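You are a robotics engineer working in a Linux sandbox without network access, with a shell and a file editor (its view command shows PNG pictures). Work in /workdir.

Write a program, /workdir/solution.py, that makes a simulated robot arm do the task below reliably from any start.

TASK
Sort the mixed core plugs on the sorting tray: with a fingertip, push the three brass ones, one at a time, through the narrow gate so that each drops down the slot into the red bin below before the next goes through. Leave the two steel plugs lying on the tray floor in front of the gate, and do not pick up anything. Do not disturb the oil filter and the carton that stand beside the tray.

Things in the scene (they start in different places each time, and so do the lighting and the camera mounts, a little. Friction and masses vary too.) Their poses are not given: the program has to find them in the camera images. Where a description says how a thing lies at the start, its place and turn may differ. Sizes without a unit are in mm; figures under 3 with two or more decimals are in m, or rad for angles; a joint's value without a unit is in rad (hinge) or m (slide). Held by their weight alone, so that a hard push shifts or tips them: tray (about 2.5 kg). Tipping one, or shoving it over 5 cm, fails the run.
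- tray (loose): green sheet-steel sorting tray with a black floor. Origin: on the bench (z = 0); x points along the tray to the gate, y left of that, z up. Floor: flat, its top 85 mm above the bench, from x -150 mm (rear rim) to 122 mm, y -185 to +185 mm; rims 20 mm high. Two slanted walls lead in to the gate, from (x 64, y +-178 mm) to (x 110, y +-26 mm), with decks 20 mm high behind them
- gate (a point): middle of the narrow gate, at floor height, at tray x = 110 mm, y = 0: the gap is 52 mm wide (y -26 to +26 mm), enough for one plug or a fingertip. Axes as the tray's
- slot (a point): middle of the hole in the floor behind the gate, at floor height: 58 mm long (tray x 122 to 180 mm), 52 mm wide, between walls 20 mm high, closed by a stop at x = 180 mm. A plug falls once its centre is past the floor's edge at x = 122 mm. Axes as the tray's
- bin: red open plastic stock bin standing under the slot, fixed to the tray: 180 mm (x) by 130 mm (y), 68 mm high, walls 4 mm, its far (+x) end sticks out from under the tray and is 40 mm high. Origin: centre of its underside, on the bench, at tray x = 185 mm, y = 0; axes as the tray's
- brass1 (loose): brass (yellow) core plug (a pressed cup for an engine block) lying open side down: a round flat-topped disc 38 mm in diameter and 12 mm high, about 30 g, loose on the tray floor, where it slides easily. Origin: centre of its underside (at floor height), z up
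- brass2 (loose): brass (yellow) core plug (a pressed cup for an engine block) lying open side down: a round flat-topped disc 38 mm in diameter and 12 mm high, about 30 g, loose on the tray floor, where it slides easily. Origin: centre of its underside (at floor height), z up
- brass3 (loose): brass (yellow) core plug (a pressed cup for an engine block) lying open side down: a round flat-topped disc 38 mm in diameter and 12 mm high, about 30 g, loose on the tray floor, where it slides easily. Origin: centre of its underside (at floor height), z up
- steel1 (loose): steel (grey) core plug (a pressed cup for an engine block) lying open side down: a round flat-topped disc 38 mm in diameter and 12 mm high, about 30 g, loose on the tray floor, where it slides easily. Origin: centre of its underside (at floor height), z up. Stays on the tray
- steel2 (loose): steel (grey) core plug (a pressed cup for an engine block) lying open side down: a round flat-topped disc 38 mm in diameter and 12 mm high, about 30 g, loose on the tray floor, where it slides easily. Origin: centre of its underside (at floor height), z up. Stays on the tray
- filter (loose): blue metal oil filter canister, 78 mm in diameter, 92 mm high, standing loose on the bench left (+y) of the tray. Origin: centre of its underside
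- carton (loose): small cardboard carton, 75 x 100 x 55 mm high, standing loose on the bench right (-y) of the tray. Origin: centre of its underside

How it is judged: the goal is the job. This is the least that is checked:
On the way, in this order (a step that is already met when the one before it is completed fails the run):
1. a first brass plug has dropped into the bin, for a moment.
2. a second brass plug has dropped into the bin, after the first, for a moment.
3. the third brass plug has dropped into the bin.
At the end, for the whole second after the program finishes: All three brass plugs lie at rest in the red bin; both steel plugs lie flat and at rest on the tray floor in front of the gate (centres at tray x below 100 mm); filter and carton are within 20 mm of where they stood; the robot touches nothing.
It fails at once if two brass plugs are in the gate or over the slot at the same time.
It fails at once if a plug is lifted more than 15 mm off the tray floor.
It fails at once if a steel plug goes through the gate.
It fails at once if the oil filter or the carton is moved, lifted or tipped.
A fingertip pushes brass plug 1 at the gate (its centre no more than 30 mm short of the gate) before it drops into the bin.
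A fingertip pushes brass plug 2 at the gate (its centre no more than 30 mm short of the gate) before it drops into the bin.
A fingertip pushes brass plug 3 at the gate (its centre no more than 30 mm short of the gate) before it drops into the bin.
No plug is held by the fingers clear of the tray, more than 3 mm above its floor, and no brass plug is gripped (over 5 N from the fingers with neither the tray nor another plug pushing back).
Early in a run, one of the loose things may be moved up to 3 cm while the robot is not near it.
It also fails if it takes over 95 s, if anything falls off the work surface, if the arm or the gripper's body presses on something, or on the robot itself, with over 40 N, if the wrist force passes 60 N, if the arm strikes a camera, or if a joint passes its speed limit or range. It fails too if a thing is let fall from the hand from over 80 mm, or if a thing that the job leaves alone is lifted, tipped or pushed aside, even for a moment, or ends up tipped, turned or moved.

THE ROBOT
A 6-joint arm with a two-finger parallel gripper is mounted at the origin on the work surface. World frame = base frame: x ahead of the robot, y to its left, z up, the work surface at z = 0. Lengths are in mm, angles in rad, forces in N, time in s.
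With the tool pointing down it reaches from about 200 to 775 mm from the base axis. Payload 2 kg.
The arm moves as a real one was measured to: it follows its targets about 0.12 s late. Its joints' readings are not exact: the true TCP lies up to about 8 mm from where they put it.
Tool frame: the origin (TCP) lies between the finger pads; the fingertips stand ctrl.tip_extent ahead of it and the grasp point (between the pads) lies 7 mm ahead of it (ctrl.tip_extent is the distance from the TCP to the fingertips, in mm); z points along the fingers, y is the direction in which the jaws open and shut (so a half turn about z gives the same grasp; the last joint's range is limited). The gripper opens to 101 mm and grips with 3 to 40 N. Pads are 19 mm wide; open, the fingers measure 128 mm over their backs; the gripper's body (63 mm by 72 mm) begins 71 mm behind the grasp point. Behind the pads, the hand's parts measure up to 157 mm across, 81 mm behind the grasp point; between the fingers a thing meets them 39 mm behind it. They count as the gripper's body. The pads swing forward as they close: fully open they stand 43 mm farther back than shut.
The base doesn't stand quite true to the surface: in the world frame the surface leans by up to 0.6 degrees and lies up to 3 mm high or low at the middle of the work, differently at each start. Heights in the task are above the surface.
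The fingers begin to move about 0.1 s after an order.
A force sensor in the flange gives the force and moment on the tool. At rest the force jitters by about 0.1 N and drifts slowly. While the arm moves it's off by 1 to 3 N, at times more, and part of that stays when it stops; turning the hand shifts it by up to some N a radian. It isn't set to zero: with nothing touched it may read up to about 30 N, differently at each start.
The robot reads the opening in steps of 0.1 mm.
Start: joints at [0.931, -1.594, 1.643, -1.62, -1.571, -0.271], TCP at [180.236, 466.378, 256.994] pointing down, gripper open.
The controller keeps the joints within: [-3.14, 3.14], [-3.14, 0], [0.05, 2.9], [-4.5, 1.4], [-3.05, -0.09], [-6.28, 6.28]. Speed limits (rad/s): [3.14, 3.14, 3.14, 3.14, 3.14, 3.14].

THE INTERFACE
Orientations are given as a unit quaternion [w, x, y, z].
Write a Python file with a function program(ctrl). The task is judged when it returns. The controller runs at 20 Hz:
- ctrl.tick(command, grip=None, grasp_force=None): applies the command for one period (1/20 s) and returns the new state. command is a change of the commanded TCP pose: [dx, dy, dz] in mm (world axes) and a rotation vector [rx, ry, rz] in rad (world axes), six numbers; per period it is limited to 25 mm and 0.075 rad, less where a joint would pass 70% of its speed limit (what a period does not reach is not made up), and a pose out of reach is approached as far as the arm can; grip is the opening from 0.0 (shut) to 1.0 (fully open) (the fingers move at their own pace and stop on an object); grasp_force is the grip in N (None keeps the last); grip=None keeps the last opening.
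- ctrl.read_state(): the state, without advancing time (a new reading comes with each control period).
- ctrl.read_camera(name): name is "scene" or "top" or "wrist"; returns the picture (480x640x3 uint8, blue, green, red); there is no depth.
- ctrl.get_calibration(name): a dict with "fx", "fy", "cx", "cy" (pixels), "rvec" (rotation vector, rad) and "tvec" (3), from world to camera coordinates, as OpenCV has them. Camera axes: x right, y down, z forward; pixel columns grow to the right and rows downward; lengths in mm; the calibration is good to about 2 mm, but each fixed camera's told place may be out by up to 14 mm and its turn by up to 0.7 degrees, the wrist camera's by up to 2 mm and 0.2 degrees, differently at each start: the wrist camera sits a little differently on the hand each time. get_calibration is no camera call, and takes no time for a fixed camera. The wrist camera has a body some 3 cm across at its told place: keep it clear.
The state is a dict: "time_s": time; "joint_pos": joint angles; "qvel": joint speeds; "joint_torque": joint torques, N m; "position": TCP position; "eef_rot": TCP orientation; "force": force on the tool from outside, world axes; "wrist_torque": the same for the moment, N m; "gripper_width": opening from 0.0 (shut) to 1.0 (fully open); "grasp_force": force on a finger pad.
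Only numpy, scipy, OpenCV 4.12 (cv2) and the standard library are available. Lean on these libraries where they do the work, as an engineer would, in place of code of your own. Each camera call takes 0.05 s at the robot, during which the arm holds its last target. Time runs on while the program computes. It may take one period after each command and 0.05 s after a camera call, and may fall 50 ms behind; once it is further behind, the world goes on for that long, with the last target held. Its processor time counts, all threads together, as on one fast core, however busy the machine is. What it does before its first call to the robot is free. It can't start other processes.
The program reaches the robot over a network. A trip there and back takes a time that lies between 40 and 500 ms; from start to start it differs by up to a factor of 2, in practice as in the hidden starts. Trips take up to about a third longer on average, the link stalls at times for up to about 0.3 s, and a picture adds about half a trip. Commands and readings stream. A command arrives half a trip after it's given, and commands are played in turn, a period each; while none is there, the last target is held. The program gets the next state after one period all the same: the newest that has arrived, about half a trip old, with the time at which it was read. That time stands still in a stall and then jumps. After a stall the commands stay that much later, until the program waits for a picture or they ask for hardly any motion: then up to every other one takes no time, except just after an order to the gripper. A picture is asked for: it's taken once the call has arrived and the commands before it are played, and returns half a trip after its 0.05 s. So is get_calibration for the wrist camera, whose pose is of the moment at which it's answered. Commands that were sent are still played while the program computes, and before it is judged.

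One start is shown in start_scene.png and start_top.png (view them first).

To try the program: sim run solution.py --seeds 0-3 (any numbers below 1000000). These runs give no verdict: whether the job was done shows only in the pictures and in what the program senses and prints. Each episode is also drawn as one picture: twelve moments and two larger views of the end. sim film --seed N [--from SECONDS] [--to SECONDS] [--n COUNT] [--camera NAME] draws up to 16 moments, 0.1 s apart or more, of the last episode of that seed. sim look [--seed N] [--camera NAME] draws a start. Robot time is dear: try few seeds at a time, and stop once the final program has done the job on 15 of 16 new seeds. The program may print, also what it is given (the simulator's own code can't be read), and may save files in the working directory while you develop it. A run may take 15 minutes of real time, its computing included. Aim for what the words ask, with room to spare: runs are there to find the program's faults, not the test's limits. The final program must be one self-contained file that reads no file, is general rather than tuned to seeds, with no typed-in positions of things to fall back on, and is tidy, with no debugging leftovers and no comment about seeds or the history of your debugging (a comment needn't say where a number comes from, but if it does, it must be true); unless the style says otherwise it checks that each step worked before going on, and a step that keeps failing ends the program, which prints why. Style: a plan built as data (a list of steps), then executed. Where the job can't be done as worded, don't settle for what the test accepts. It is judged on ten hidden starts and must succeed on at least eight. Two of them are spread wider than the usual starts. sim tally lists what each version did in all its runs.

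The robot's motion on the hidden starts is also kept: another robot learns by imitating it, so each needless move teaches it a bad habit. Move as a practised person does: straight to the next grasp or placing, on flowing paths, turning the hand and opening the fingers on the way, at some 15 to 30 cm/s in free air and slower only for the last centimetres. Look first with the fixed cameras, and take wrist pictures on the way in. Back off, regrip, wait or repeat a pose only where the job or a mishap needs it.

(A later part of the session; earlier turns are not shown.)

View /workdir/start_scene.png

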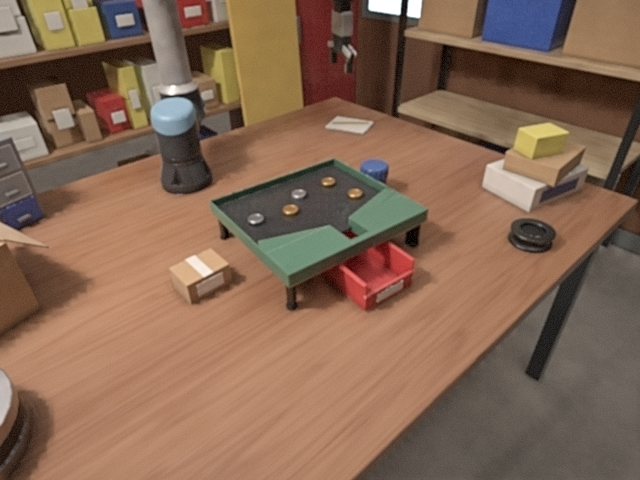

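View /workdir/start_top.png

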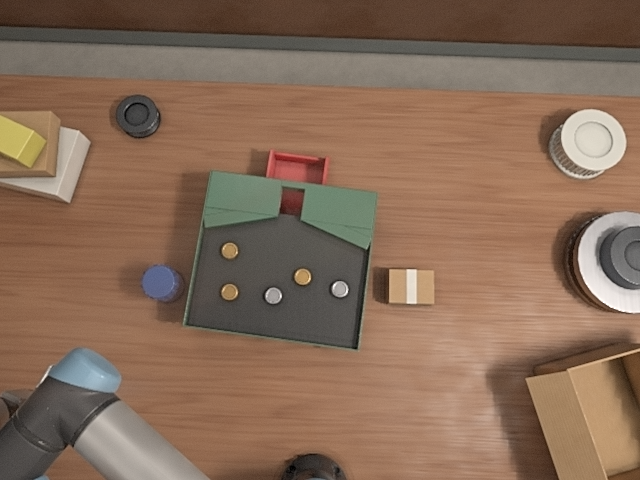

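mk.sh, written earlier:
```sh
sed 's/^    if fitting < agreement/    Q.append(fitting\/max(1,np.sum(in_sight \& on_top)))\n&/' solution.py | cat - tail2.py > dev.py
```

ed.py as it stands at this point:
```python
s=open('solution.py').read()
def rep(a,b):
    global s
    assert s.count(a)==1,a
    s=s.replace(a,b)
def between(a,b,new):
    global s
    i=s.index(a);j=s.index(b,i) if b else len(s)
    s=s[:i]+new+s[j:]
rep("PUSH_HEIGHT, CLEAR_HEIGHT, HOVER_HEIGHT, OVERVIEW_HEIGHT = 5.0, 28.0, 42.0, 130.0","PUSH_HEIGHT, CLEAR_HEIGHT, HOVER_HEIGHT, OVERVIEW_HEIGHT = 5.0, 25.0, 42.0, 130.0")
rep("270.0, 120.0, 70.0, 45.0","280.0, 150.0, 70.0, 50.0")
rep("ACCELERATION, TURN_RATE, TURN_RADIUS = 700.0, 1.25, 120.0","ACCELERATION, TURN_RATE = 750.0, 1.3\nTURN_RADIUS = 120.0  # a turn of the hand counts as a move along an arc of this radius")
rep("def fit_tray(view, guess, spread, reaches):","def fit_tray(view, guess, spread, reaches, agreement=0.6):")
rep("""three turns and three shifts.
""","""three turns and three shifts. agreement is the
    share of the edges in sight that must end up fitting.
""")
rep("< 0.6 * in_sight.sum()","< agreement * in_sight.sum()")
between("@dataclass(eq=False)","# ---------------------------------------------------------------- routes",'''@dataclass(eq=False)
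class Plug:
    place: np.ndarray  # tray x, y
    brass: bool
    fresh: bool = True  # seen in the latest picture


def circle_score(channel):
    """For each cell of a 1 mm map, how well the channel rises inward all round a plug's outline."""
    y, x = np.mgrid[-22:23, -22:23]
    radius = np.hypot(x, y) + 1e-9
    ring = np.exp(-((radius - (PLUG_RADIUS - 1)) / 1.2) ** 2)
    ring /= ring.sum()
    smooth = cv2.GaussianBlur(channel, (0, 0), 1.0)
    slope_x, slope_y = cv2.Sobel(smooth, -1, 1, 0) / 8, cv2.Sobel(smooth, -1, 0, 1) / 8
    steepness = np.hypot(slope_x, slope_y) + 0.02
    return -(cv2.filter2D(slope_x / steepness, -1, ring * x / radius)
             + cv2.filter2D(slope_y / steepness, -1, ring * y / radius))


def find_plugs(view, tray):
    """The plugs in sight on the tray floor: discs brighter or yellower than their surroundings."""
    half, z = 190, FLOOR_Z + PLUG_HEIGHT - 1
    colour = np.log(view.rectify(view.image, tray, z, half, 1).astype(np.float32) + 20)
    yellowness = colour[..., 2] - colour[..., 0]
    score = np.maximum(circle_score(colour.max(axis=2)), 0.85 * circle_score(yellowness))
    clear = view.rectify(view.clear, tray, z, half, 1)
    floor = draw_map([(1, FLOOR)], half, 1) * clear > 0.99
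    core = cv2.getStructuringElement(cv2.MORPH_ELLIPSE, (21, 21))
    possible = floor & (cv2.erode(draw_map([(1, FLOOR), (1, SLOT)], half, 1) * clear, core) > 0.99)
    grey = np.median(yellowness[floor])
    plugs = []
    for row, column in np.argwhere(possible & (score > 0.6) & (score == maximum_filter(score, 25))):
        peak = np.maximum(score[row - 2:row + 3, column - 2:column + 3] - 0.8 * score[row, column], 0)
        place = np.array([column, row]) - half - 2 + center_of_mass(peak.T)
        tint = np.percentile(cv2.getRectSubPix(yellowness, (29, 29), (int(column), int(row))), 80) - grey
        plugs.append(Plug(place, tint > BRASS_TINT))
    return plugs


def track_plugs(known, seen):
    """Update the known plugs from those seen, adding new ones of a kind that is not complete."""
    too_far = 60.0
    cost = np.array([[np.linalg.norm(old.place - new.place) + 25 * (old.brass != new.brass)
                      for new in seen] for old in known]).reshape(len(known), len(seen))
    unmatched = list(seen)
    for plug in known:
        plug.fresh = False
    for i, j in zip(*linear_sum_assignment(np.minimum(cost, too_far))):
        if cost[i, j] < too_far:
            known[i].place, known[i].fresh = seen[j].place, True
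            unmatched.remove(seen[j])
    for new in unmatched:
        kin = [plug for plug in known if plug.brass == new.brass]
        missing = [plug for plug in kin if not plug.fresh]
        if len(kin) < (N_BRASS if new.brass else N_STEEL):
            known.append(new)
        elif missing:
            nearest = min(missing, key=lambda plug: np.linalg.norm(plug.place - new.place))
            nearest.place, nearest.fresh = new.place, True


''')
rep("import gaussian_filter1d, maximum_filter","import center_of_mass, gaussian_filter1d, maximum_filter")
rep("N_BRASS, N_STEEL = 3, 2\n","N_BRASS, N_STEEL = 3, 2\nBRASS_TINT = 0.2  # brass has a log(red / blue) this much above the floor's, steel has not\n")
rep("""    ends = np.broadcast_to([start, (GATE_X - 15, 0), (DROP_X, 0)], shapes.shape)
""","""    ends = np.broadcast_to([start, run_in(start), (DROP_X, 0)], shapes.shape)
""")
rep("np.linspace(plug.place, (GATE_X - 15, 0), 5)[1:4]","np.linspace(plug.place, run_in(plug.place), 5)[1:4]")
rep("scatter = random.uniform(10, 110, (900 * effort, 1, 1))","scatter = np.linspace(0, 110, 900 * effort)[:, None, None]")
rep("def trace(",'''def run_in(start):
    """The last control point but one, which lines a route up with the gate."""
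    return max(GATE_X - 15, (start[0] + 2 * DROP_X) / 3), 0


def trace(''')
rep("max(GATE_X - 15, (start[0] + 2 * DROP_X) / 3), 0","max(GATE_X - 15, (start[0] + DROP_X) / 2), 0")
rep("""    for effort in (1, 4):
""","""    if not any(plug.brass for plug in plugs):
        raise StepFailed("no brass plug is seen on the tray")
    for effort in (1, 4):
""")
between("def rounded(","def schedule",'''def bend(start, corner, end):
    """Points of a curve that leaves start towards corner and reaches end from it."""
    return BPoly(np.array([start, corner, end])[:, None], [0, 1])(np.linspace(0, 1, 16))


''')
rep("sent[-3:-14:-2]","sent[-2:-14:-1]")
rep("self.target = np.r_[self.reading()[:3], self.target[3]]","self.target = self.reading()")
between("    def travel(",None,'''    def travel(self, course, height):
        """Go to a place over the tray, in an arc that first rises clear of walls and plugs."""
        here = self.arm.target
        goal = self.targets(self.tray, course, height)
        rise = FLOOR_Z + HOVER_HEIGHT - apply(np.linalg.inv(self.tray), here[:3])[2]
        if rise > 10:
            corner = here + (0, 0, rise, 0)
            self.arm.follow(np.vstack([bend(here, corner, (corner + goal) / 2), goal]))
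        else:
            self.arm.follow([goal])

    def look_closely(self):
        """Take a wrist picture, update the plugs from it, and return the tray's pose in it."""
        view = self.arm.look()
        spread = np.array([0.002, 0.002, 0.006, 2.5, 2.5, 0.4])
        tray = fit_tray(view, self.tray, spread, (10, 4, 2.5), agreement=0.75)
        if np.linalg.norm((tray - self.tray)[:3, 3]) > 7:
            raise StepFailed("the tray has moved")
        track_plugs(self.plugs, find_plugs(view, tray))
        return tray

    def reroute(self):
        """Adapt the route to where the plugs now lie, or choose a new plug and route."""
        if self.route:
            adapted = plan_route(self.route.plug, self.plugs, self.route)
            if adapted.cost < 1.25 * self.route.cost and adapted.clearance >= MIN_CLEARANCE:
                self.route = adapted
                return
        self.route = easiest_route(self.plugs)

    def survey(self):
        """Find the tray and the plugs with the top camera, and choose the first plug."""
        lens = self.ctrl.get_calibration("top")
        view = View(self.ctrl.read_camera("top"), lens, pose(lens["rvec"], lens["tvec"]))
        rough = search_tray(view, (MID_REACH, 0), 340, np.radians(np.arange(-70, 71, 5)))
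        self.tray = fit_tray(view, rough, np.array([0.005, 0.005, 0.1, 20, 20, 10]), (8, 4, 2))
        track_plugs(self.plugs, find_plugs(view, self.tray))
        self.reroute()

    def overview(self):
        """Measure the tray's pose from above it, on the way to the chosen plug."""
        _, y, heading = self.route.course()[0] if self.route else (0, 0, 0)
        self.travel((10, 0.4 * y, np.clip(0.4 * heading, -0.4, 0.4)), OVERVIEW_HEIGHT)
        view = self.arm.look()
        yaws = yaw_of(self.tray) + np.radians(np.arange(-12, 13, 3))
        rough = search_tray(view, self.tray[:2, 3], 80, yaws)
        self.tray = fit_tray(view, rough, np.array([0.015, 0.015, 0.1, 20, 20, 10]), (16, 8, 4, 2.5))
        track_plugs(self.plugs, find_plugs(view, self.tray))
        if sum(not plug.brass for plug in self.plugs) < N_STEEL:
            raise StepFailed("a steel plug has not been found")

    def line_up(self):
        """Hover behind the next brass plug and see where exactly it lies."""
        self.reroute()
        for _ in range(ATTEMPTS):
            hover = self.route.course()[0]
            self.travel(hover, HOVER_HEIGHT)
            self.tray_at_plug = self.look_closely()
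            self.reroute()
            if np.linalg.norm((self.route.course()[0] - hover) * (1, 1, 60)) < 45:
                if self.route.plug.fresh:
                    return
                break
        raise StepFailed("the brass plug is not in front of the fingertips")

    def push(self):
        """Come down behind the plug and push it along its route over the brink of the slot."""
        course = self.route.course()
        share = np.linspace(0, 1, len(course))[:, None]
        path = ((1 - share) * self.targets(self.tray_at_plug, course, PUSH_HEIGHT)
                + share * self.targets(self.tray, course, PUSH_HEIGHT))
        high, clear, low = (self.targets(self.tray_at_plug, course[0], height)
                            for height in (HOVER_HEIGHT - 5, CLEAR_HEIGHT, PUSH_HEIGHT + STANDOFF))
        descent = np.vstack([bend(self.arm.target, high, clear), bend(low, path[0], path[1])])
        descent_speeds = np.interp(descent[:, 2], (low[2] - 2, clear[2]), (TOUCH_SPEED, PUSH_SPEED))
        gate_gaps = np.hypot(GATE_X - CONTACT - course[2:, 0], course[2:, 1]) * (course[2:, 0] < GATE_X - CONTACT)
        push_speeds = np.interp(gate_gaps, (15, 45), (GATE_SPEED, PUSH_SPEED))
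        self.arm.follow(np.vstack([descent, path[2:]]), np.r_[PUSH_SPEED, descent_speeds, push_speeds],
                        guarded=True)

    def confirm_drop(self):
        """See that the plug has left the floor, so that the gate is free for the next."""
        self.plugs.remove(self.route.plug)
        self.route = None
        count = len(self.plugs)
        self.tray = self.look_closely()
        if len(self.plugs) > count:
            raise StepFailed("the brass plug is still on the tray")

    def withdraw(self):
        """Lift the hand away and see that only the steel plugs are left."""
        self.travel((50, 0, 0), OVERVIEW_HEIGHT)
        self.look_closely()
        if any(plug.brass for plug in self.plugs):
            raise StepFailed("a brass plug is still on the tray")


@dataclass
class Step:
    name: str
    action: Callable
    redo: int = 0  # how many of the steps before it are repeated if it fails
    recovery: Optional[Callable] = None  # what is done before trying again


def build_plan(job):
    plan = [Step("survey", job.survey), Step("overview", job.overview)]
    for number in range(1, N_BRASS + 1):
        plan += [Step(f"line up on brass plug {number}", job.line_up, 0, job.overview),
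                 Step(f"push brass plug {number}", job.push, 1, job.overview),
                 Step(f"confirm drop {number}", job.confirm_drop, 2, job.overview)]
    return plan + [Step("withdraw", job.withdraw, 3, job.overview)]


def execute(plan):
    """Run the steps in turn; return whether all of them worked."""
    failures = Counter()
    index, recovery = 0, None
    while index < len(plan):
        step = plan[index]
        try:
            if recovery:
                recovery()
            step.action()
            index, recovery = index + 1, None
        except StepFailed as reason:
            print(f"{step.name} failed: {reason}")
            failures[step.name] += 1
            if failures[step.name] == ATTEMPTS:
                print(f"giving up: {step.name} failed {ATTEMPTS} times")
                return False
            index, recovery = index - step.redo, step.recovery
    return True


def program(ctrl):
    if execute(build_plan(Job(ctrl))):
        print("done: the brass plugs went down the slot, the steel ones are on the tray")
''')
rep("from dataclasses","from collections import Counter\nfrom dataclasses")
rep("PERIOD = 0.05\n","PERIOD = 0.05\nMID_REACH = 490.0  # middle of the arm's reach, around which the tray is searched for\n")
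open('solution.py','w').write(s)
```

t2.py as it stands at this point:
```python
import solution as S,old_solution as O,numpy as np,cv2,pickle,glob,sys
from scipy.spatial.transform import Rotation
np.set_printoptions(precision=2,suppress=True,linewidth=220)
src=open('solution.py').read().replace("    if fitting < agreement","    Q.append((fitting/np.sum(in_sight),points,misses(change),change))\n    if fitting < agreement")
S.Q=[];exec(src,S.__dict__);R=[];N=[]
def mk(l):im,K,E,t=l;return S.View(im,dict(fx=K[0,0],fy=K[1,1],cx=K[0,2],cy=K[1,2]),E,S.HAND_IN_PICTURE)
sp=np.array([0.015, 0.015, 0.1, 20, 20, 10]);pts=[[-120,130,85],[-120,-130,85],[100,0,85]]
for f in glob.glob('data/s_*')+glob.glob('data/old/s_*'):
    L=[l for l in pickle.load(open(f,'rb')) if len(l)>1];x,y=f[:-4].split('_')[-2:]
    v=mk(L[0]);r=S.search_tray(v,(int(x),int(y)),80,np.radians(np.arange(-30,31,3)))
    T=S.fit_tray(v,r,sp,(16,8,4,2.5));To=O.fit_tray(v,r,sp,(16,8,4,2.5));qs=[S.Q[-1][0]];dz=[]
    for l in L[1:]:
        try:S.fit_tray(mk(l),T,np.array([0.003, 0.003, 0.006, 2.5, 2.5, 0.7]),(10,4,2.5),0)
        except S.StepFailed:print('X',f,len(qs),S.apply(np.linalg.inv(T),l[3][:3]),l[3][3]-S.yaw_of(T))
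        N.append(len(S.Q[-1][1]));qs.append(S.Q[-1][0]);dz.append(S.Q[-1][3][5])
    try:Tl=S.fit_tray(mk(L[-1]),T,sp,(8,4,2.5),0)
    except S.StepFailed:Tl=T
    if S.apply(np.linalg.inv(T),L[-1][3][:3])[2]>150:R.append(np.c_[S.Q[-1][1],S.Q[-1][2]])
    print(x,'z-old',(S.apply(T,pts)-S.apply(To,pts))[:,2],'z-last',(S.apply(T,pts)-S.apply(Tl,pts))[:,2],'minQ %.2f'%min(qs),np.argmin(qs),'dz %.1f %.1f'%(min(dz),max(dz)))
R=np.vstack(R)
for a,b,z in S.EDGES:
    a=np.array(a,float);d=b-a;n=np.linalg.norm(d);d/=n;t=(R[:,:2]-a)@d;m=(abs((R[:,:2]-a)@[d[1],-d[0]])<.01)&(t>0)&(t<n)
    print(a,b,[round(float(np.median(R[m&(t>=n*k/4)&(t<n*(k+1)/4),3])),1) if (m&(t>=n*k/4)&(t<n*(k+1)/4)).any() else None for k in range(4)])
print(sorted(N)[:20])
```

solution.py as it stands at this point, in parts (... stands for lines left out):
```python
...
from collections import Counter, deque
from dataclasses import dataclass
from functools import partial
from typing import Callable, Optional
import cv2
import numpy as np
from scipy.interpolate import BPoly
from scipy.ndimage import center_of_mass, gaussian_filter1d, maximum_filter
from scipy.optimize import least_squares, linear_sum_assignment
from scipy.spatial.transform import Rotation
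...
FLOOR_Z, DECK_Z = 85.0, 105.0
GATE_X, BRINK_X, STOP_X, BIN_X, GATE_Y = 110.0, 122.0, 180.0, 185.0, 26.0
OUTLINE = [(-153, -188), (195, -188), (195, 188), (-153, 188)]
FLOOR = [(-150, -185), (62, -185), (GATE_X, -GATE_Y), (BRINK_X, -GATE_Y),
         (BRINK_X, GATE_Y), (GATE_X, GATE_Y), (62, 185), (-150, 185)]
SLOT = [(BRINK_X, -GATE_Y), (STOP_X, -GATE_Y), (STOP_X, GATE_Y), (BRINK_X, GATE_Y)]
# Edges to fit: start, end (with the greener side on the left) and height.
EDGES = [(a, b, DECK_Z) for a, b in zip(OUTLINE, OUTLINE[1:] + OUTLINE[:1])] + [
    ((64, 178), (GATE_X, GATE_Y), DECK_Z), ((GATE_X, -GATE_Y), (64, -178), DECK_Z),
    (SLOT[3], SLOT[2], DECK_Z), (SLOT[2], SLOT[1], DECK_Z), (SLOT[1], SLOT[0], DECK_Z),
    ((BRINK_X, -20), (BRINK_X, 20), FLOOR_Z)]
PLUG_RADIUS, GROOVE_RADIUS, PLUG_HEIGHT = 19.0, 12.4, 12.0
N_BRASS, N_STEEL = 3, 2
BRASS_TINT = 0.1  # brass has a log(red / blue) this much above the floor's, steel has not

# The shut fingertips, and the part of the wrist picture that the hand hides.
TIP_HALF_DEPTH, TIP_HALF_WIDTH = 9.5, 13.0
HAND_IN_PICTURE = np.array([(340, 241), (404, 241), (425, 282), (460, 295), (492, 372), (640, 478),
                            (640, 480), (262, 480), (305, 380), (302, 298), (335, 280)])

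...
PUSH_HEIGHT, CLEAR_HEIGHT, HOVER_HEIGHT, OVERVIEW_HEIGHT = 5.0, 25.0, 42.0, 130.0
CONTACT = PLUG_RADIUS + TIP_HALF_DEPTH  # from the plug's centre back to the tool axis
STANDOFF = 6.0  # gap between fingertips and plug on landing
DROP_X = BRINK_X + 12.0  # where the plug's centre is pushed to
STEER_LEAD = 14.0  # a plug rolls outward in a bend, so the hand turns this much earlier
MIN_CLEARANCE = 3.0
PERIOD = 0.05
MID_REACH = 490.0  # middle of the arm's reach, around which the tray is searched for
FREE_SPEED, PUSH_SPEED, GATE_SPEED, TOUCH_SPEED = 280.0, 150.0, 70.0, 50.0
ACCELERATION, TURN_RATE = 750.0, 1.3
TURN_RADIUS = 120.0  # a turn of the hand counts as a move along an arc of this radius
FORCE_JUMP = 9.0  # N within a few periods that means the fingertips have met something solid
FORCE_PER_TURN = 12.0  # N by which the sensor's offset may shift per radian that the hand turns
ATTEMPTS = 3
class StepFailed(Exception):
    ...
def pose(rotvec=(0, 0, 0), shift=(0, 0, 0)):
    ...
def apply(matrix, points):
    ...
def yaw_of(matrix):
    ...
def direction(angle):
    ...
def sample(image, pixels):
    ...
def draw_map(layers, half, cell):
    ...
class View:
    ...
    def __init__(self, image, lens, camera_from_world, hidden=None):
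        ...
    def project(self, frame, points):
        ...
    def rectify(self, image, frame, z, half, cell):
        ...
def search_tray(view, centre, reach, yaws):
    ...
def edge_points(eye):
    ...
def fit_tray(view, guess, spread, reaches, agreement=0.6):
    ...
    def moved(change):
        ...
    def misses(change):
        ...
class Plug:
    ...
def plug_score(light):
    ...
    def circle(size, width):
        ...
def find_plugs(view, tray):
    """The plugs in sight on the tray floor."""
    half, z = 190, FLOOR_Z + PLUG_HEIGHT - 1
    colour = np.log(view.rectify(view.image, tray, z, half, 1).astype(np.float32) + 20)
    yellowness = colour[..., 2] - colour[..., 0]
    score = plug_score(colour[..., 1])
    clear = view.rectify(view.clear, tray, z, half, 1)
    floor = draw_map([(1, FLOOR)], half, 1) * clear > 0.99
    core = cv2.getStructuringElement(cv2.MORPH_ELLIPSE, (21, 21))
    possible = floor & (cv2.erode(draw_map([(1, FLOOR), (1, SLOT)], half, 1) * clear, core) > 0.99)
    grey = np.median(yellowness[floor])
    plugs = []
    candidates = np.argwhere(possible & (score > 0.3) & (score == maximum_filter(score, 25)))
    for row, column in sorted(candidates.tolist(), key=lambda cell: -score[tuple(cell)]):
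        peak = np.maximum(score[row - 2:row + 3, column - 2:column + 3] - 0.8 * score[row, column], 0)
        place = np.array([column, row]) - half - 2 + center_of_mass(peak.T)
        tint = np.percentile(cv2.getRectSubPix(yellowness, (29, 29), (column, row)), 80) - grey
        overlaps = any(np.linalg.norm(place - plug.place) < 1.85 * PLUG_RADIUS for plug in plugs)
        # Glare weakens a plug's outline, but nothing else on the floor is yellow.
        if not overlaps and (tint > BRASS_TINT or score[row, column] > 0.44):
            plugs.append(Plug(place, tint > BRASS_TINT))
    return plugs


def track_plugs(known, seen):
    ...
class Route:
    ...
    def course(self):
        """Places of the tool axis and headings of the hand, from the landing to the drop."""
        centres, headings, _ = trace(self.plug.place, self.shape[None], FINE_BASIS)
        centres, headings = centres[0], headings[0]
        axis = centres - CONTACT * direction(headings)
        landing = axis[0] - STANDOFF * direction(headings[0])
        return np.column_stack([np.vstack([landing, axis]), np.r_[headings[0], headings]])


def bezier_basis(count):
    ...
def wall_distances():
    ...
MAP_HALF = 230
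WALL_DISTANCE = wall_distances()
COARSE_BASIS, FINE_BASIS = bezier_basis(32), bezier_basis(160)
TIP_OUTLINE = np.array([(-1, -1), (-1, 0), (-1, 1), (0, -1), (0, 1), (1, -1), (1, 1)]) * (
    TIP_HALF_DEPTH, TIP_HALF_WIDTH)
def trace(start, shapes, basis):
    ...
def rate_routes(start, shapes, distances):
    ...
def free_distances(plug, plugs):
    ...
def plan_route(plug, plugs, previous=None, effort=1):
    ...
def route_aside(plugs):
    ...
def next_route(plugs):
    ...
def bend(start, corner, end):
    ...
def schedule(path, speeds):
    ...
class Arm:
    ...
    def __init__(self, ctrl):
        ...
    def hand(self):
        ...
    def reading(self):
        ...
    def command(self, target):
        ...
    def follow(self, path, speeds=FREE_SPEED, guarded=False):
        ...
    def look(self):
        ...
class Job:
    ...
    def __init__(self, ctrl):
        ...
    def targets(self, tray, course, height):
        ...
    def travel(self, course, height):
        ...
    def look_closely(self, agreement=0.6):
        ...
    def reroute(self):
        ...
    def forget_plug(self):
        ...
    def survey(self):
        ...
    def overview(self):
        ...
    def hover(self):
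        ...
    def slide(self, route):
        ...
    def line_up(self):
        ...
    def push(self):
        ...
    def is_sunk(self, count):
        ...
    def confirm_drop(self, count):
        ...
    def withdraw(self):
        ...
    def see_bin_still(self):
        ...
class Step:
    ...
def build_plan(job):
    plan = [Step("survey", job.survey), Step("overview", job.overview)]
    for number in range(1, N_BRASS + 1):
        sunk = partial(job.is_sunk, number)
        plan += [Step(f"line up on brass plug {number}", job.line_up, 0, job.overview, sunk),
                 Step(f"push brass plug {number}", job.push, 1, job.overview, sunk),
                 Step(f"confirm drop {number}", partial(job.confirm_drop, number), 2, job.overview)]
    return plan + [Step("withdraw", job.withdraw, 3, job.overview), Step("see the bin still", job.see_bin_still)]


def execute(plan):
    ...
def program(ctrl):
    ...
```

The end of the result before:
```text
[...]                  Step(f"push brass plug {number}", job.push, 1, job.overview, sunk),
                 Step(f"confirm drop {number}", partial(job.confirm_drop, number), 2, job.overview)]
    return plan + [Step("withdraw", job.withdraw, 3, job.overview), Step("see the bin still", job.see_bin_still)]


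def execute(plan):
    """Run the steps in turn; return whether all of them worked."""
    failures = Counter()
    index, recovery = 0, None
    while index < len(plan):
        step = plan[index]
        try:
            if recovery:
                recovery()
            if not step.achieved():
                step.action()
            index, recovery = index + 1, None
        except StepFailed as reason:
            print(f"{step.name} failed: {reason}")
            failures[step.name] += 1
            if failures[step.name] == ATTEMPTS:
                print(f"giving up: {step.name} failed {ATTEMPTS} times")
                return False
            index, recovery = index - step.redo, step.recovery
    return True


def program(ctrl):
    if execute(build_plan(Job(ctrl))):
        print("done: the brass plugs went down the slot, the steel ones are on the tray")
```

```bash
cd /workdir; cat > ed10.py <<'E'
exec(open('ed.py').read().split('rep("PUSH_HEIGHT')[0])
rep("yellowness = colour[..., 2] - colour[..., 0]","yellowness = colour[..., 1:].min(axis=2) - colour[..., 0]")
rep("BRASS_TINT = 0.1  # brass has a log(red / blue) this much above the floor's, steel has not","BRASS_TINT = 0.1  # brass is at least this much yellower than the floor (log of a colour ratio)")
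rep("""    return plan + [Step("withdraw", job.withdraw, 3, job.overview), Step(""","""    return plan + [Step("withdraw", job.withdraw, 3, job.overview),
                   Step(""")
rep("from the landing to the drop.","from the landing to the route's end.")
open('solution.py','w').write(s)
E
python3 ed10.py
cat > t5.py <<'E'
import solution as S,numpy as np,cv2,pickle,glob
np.set_printoptions(precision=2,suppress=True,linewidth=200)
S.REC=[];exec(open('solution.py').read().replace("        # Glare weakens","        if not overlaps:REC.append((score[row,column],tint,*place))\n        # Glare weakens"),S.__dict__)
def mk(l):im,K,E,t=l;return S.View(im,dict(fx=K[0,0],fy=K[1,1],cx=K[0,2],cy=K[1,2]),E,S.HAND_IN_PICTURE)
for f in glob.glob('data/[rs]_*')+glob.glob('data/old/s_*'):
    L=[l for l in pickle.load(open(f,'rb')) if len(l)>1];x,y=f[:-4].split('_')[-2:]
    v=mk(L[0]);T=S.fit_tray(v,S.search_tray(v,(int(x),int(y)),80,np.radians(np.arange(-30,31,3))),np.array([0.015, 0.015, 0.1, 20, 20, 10]),(16,8,4,2.5))
    for l in L:
        v=mk(l)
        try:S.find_plugs(v,S.fit_tray(v,T,np.array([0.003, 0.003, 0.006, 2.5, 2.5, 0.7]),(10,4,2.5)))
        except S.StepFailed:pass
c=pickle.load(open(glob.glob('data/p_*')[0],'rb'))['ctop']
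for f in glob.glob('tops/*'):
    v=S.View(cv2.imread(f),c,S.pose(c['rvec'],c['tvec']))
    P=S.find_plugs(v,S.fit_tray(v,S.search_tray(v,(490,0),340,np.radians(np.arange(-70,71,5))),np.array([.02,.02,.1,20,20,40]),(8,4,2)))
    assert len(P)==5 and sum(p.brass for p in P)==3,f
R=np.array(S.REC);print(len(R));print(R[(R[:,0]<.46)&((R[:,1]>.04)|(R[:,0]>.35))]);t=np.sort(R[R[:,0]>.44,1]);print(t[t<.1][-5:],t[t>.1][:8])
E
python3 t5.py
```

```text
1419
[[  0.45   0.18  22.93 126.99]
 [  0.37   0.2  -99.27 -47.65]
 [  0.39   0.18 -99.25 -48.04]
 [  0.42   0.17 -99.58 -47.49]
 [  0.42  -0.01 -41.55  79.29]
 [  0.43  -0.01 -41.56  79.35]
 [  0.45  -0.01 -41.73  79.47]
 [  0.39   0.21 -39.68 -75.06]
 [  0.43   0.26 -98.15  -4.27]
 [  0.39   0.21 -39.65 -75.14]
 [  0.46   0.25 -39.87 -76.39]
 [  0.42  -0.01 -41.56  79.28]
 [  0.42  -0.01 -41.61  79.4 ]]
[0.03 0.03 0.03 0.03 0.03] [0.17 0.17 0.17 0.17 0.18 0.19 0.2  0.2 ]
```

```bash
cd /workdir; sed -i 's/score\[row, column\] > 0.44/score[row, column] > 0.39/' solution.py; sim run solution.py --seeds 5000-5007
```

```text
seed 5000: ran (19.75 s, 0.57 s of it while the program computed)
  peaks (forces smoothed over 0.04 s; joint_speed as a share of its limit): {'wrist_N': 1.07, 'joint_speed': 0.46}
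  printed:
    done: the brass plugs went down the slot, the steel ones are on the tray
seed 5001: ran (21.2 s, 0.43 s of it while the program computed)
  peaks (forces smoothed over 0.04 s; joint_speed as a share of its limit): {'wrist_N': 1.3, 'joint_speed': 0.47}
  printed:
    done: the brass plugs went down the slot, the steel ones are on the tray
seed 5002: ran (20.97 s, 0.47 s of it while the program computed)
  peaks (forces smoothed over 0.04 s; joint_speed as a share of its limit): {'wrist_N': 1.63, 'joint_speed': 0.52}
  printed:
    done: the brass plugs went down the slot, the steel ones are on the tray
seed 5003: ran (19.49 s, 0.58 s of it while the program computed)
  peaks (forces smoothed over 0.04 s; joint_speed as a share of its limit): {'wrist_N': 1.58, 'joint_speed': 0.4}
  printed:
    done: the brass plugs went down the slot, the steel ones are on the tray
seed 5004: ran (20.37 s, 0.41 s of it while the program computed)
  peaks (forces smoothed over 0.04 s; joint_speed as a share of its limit): {'wrist_N': 2.1, 'joint_speed': 0.49}
  printed:
    done: the brass plugs went down the slot, the steel ones are on the tray
seed 5005: ran (25.17 s, 0.95 s of it while the program computed)
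  peaks (forces smoothed over 0.04 s; joint_speed as a share of its limit): {'wrist_N': 1.38, 'joint_speed': 0.45}
  printed:
    done: the brass plugs went down the slot, the steel ones are on the tray
seed 5006: ran (22.83 s, 1.07 s of it while the program computed)
  peaks (forces smoothed over 0.04 s; joint_speed as a share of its limit): {'wrist_N': 1.62, 'joint_speed': 0.51}
  printed:
    done: the brass plugs went down the slot, the steel ones are on the tray
seed 5007: ran (20.35 s, 0.54 s of it while the program computed)
  peaks (forces smoothed over 0.04 s; joint_speed as a share of its limit): {'wrist_N': 1.44, 'joint_speed': 0.49}
  printed:
    done: the brass plugs went down the slot, the steel ones are on the tray
seed 5000 drawn, picture: /workdir/pics/film_48_5000.png
seed 5001 drawn, picture: /workdir/pics/film_48_5001.png
seed 5002 drawn, picture: /workdir/pics/film_48_5002.png
seed 5003 drawn, picture: /workdir/pics/film_48_5003.png
seed 5004 drawn, picture: /workdir/pics/film_48_5004.png
seed 5005 drawn, picture: /workdir/pics/film_48_5005.png
seed 5006 drawn, picture: /workdir/pics/film_48_5006.png
seed 5007 drawn, picture: /workdir/pics/film_48_5007.png
8 run
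```

```bash
cd /workdir; sim run solution.py --seeds 5008-5015 | grep -v drawn; cat > ends.py <<'E'
import cv2,numpy as np,glob,sys
o=[]
for s in range(int(sys.argv[1]),int(sys.argv[2])+1):
    I=cv2.imread(glob.glob(f'pics/film_*_{s}.png')[0])
    a=cv2.resize(I[0:225,0:300][40:205,40:260],(400,300));b=cv2.resize(I[450:675,900:1200][40:205,40:260],(400,300));w=cv2.resize(I[675:,:600],(400,300),interpolation=cv2.INTER_AREA)
    cv2.putText(a,str(s),(5,290),0,.8,(0,255,255),2);o.append(np.hstack([a,b,w]))
cv2.imwrite(sys.argv[3],np.vstack([np.hstack(o[i:i+2]) for i in range(0,len(o),2)]))
E
python3 ends.py 5000 5007 m.png; python3 ends.py 5008 5015 m2.png
```

View /workdir/m.png

View /workdir/m2.png

```text
seed 5008: ran (19.71 s, 0.49 s of it while the program computed)
  peaks (forces smoothed over 0.04 s; joint_speed as a share of its limit): {'wrist_N': 1.66, 'joint_speed': 0.37}
  printed:
    done: the brass plugs went down the slot, the steel ones are on the tray
seed 5009: ran (19.11 s, 0.61 s of it while the program computed)
  peaks (forces smoothed over 0.04 s; joint_speed as a share of its limit): {'wrist_N': 1.19, 'joint_speed': 0.48}
  printed:
    done: the brass plugs went down the slot, the steel ones are on the tray
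seed 5010: ran (19.62 s, 0.55 s of it while the program computed)
  peaks (forces smoothed over 0.04 s; joint_speed as a share of its limit): {'wrist_N': 1.12, 'joint_speed': 0.5}
  printed:
    done: the brass plugs went down the slot, the steel ones are on the tray
seed 5011: ran (21.14 s, 0.43 s of it while the program computed)
  peaks (forces smoothed over 0.04 s; joint_speed as a share of its limit): {'wrist_N': 1.05, 'joint_speed': 0.5}
  printed:
    done: the brass plugs went down the slot, the steel ones are on the tray
seed 5012: ran (18.28 s, 0.55 s of it while the program computed)
  peaks (forces smoothed over 0.04 s; joint_speed as a share of its limit): {'wrist_N': 1.08, 'joint_speed': 0.49}
  printed:
    done: the brass plugs went down the slot, the steel ones are on the tray
seed 5013: ran (18.22 s, 0.37 s of it while the program computed)
  peaks (forces smoothed over 0.04 s; joint_speed as a share of its limit): {'wrist_N': 1.05, 'joint_speed': 0.48}
  printed:
    done: the brass plugs went down the slot, the steel ones are on the tray
seed 5014: ran (19.04 s, 0.5 s of it while the program computed)
  peaks (forces smoothed over 0.04 s; joint_speed as a share of its limit): {'wrist_N': 1.08, 'joint_speed': 0.29}
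  printed:
    done: the brass plugs went down the slot, the steel ones are on the tray
seed 5015: ran (19.5 s, 0.4 s of it while the program computed)
  peaks (forces smoothed over 0.04 s; joint_speed as a share of its limit): {'wrist_N': 1.77, 'joint_speed': 0.48}
  printed:
    done: the brass plugs went down the slot, the steel ones are on the tray
8 run
```

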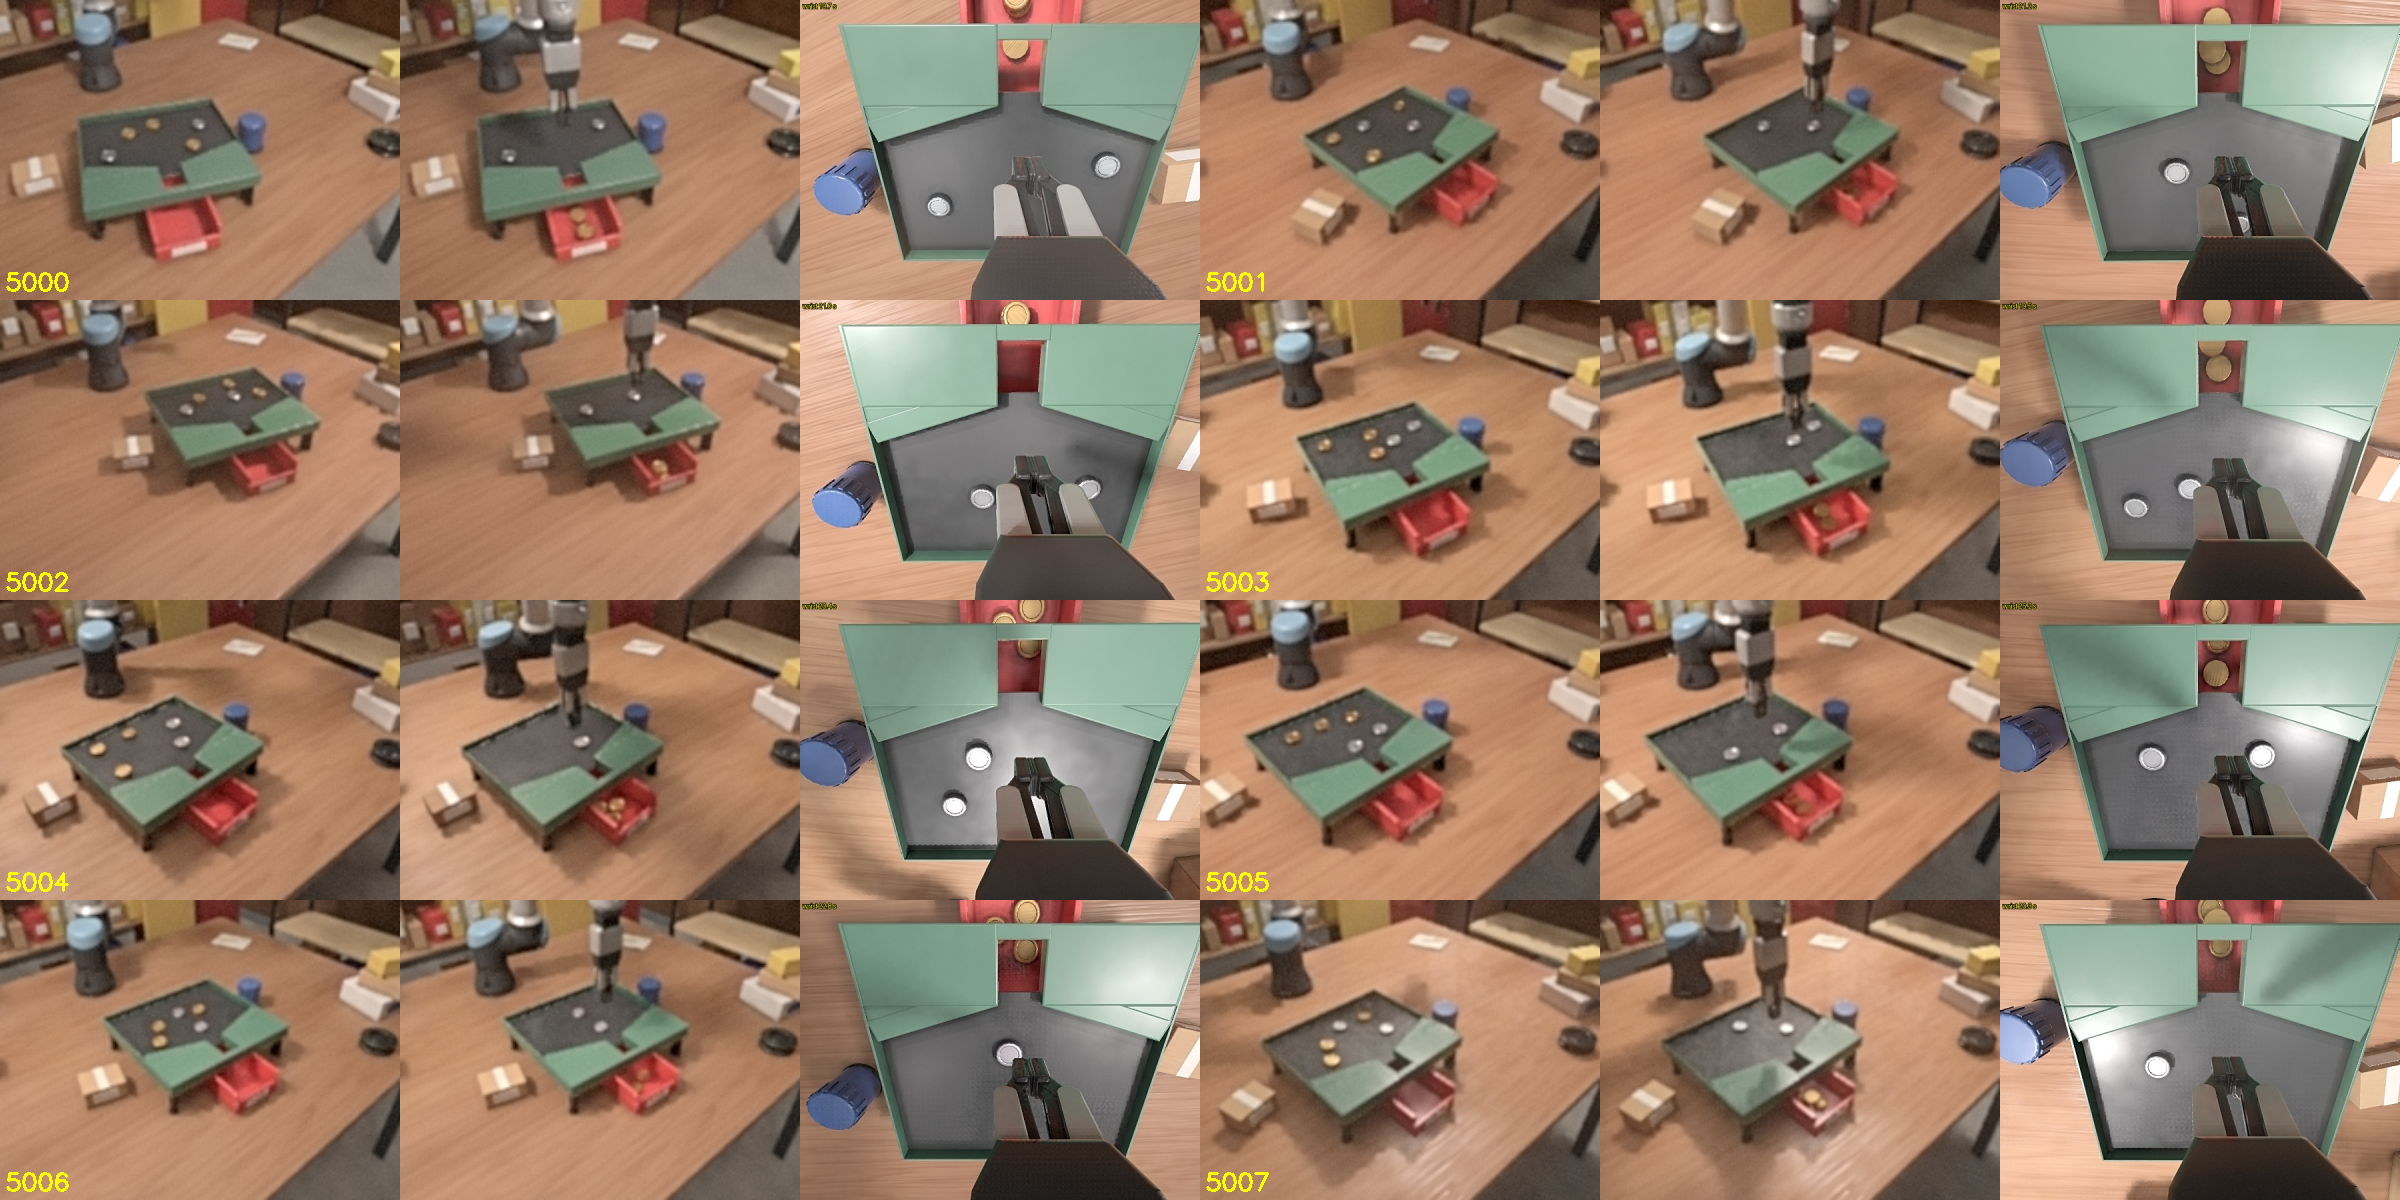

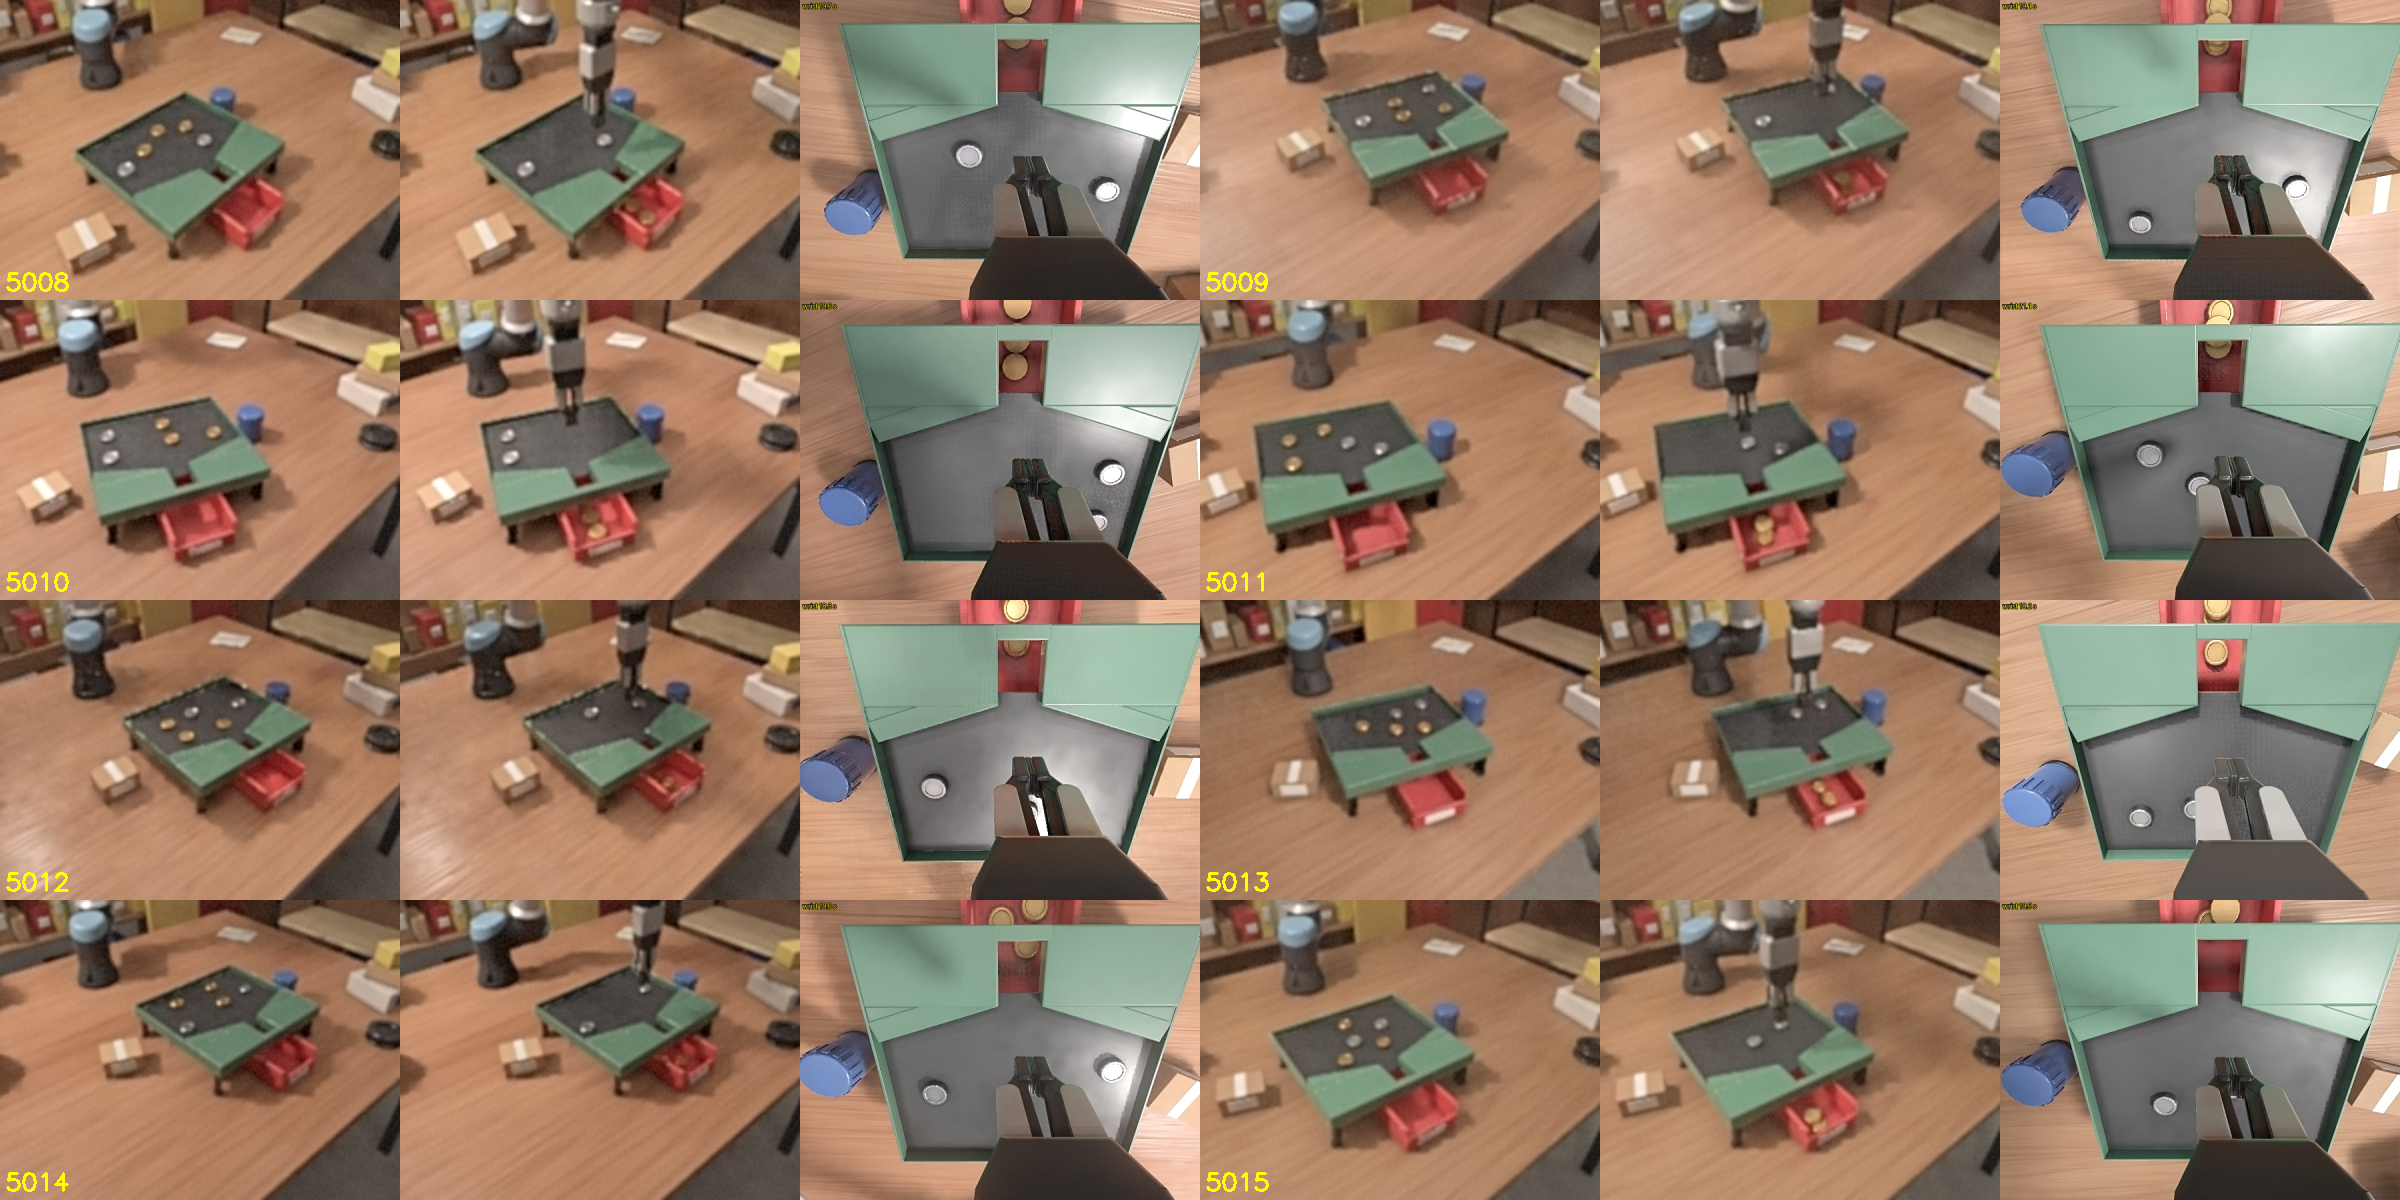

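```bash
cd /workdir; sim film --seed 5002 --camera wrist --from 6 --to 20.9 --n 16; sim tally | tail -25; mkdir -p dev; mv ed*.py t.py t?.py tail*.py dev.py dev3.py probe.py vis.py simplan.py sheet.py ends.py old_solution.py mk.sh m*.png w0.png data tops dev/; rm -rf __pycache__; ls . ; ls -t pics | head -1
```

```text
picture: /workdir/pics/part_1_5002.png
version 1, probe.py: 1 runs, on seeds 0; peak wrist force 0 N, highest fall 0 mm, largest shift of a thing to be left alone 0 mm
version 2, probe.py: 4 runs, on seeds 0-3; peak wrist force 1 N, highest fall 0 mm, largest shift of a thing to be left alone 0 mm
version 3, probe.py: 6 runs, on seeds 2-7; peak wrist force 30 N, highest fall 0 mm, largest shift of a thing to be left alone 0 mm
version 4, dev.py: 3 runs, on seeds 0-1,4; peak wrist force 2 N, highest fall 44 mm, largest shift of a thing to be left alone 0 mm
version 5, dev.py: 3 runs, on seeds 0,4,7; peak wrist force 2 N, highest fall 37 mm, largest shift of a thing to be left alone 0 mm
version 6, dev.py: 6 runs, on seeds 8-13; peak wrist force 2 N, highest fall 44 mm, largest shift of a thing to be left alone 0 mm
version 7, dev.py: 5 runs, on seeds 9-13; peak wrist force 2 N, highest fall 44 mm, largest shift of a thing to be left alone 0 mm
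version 8, dev3.py: 2 runs, on seeds 14-15; peak wrist force 15 N, highest fall 43 mm, largest shift of a thing to be left alone 0 mm
version 9, dev3.py: 2 runs, on seeds 16-17; peak wrist force 20 N, highest fall 41 mm, largest shift of a thing to be left alone 0 mm
version 10, dev.py: 6 runs, on seeds 122,154,169,191,213,227; peak wrist force 2 N, highest fall 44 mm, largest shift of a thing to be left alone 0 mm
version 11, dev3.py: 2 runs, on seeds 154,213; peak wrist force 14 N, highest fall 43 mm, largest shift of a thing to be left alone 0 mm
version 12, solution.py as it stands: 16 runs, on seeds 5000-5015; peak wrist force 2 N, highest fall 44 mm, largest shift of a thing to be left alone 0 mm
dev
pics
solution.py
start_scene.png
start_top.png
part_1_5002.png
```

View /workdir/pics/part_1_5002.png

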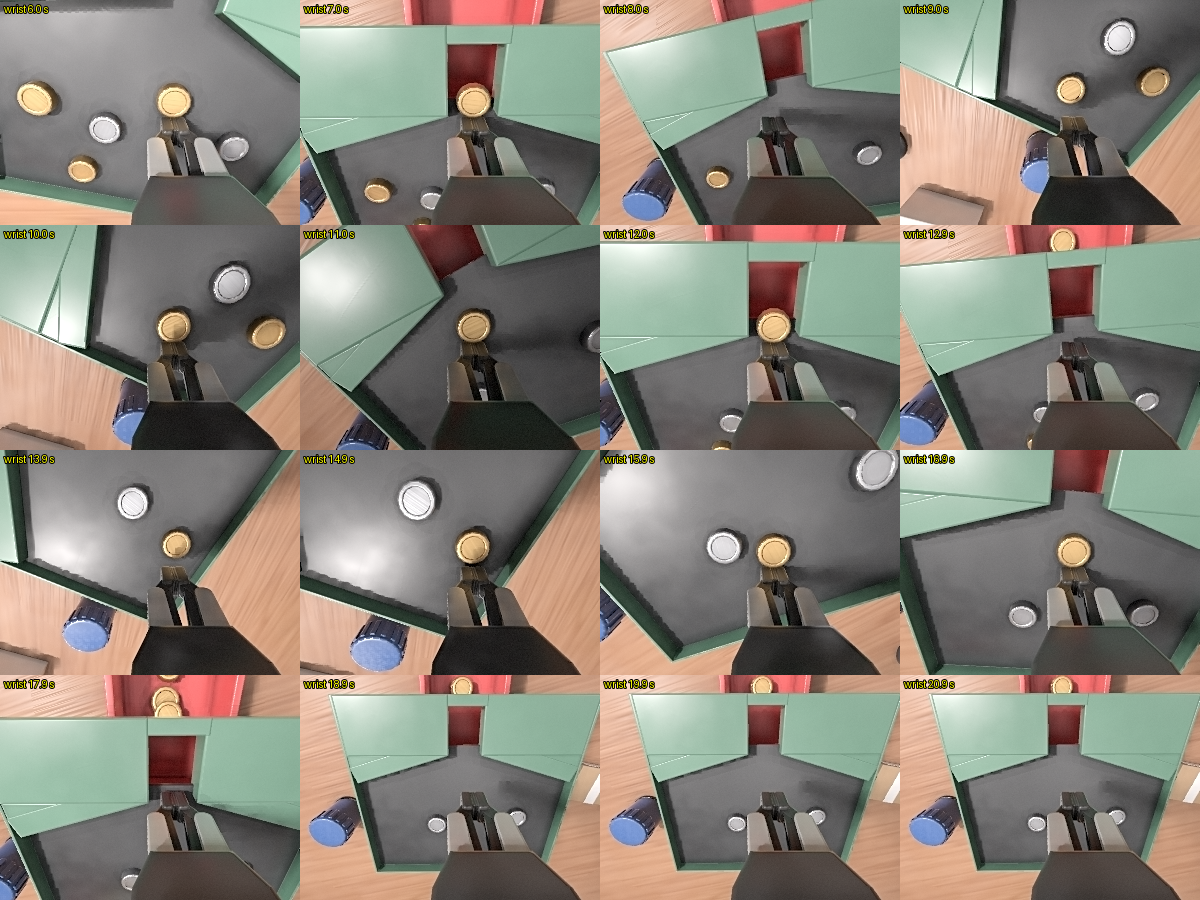

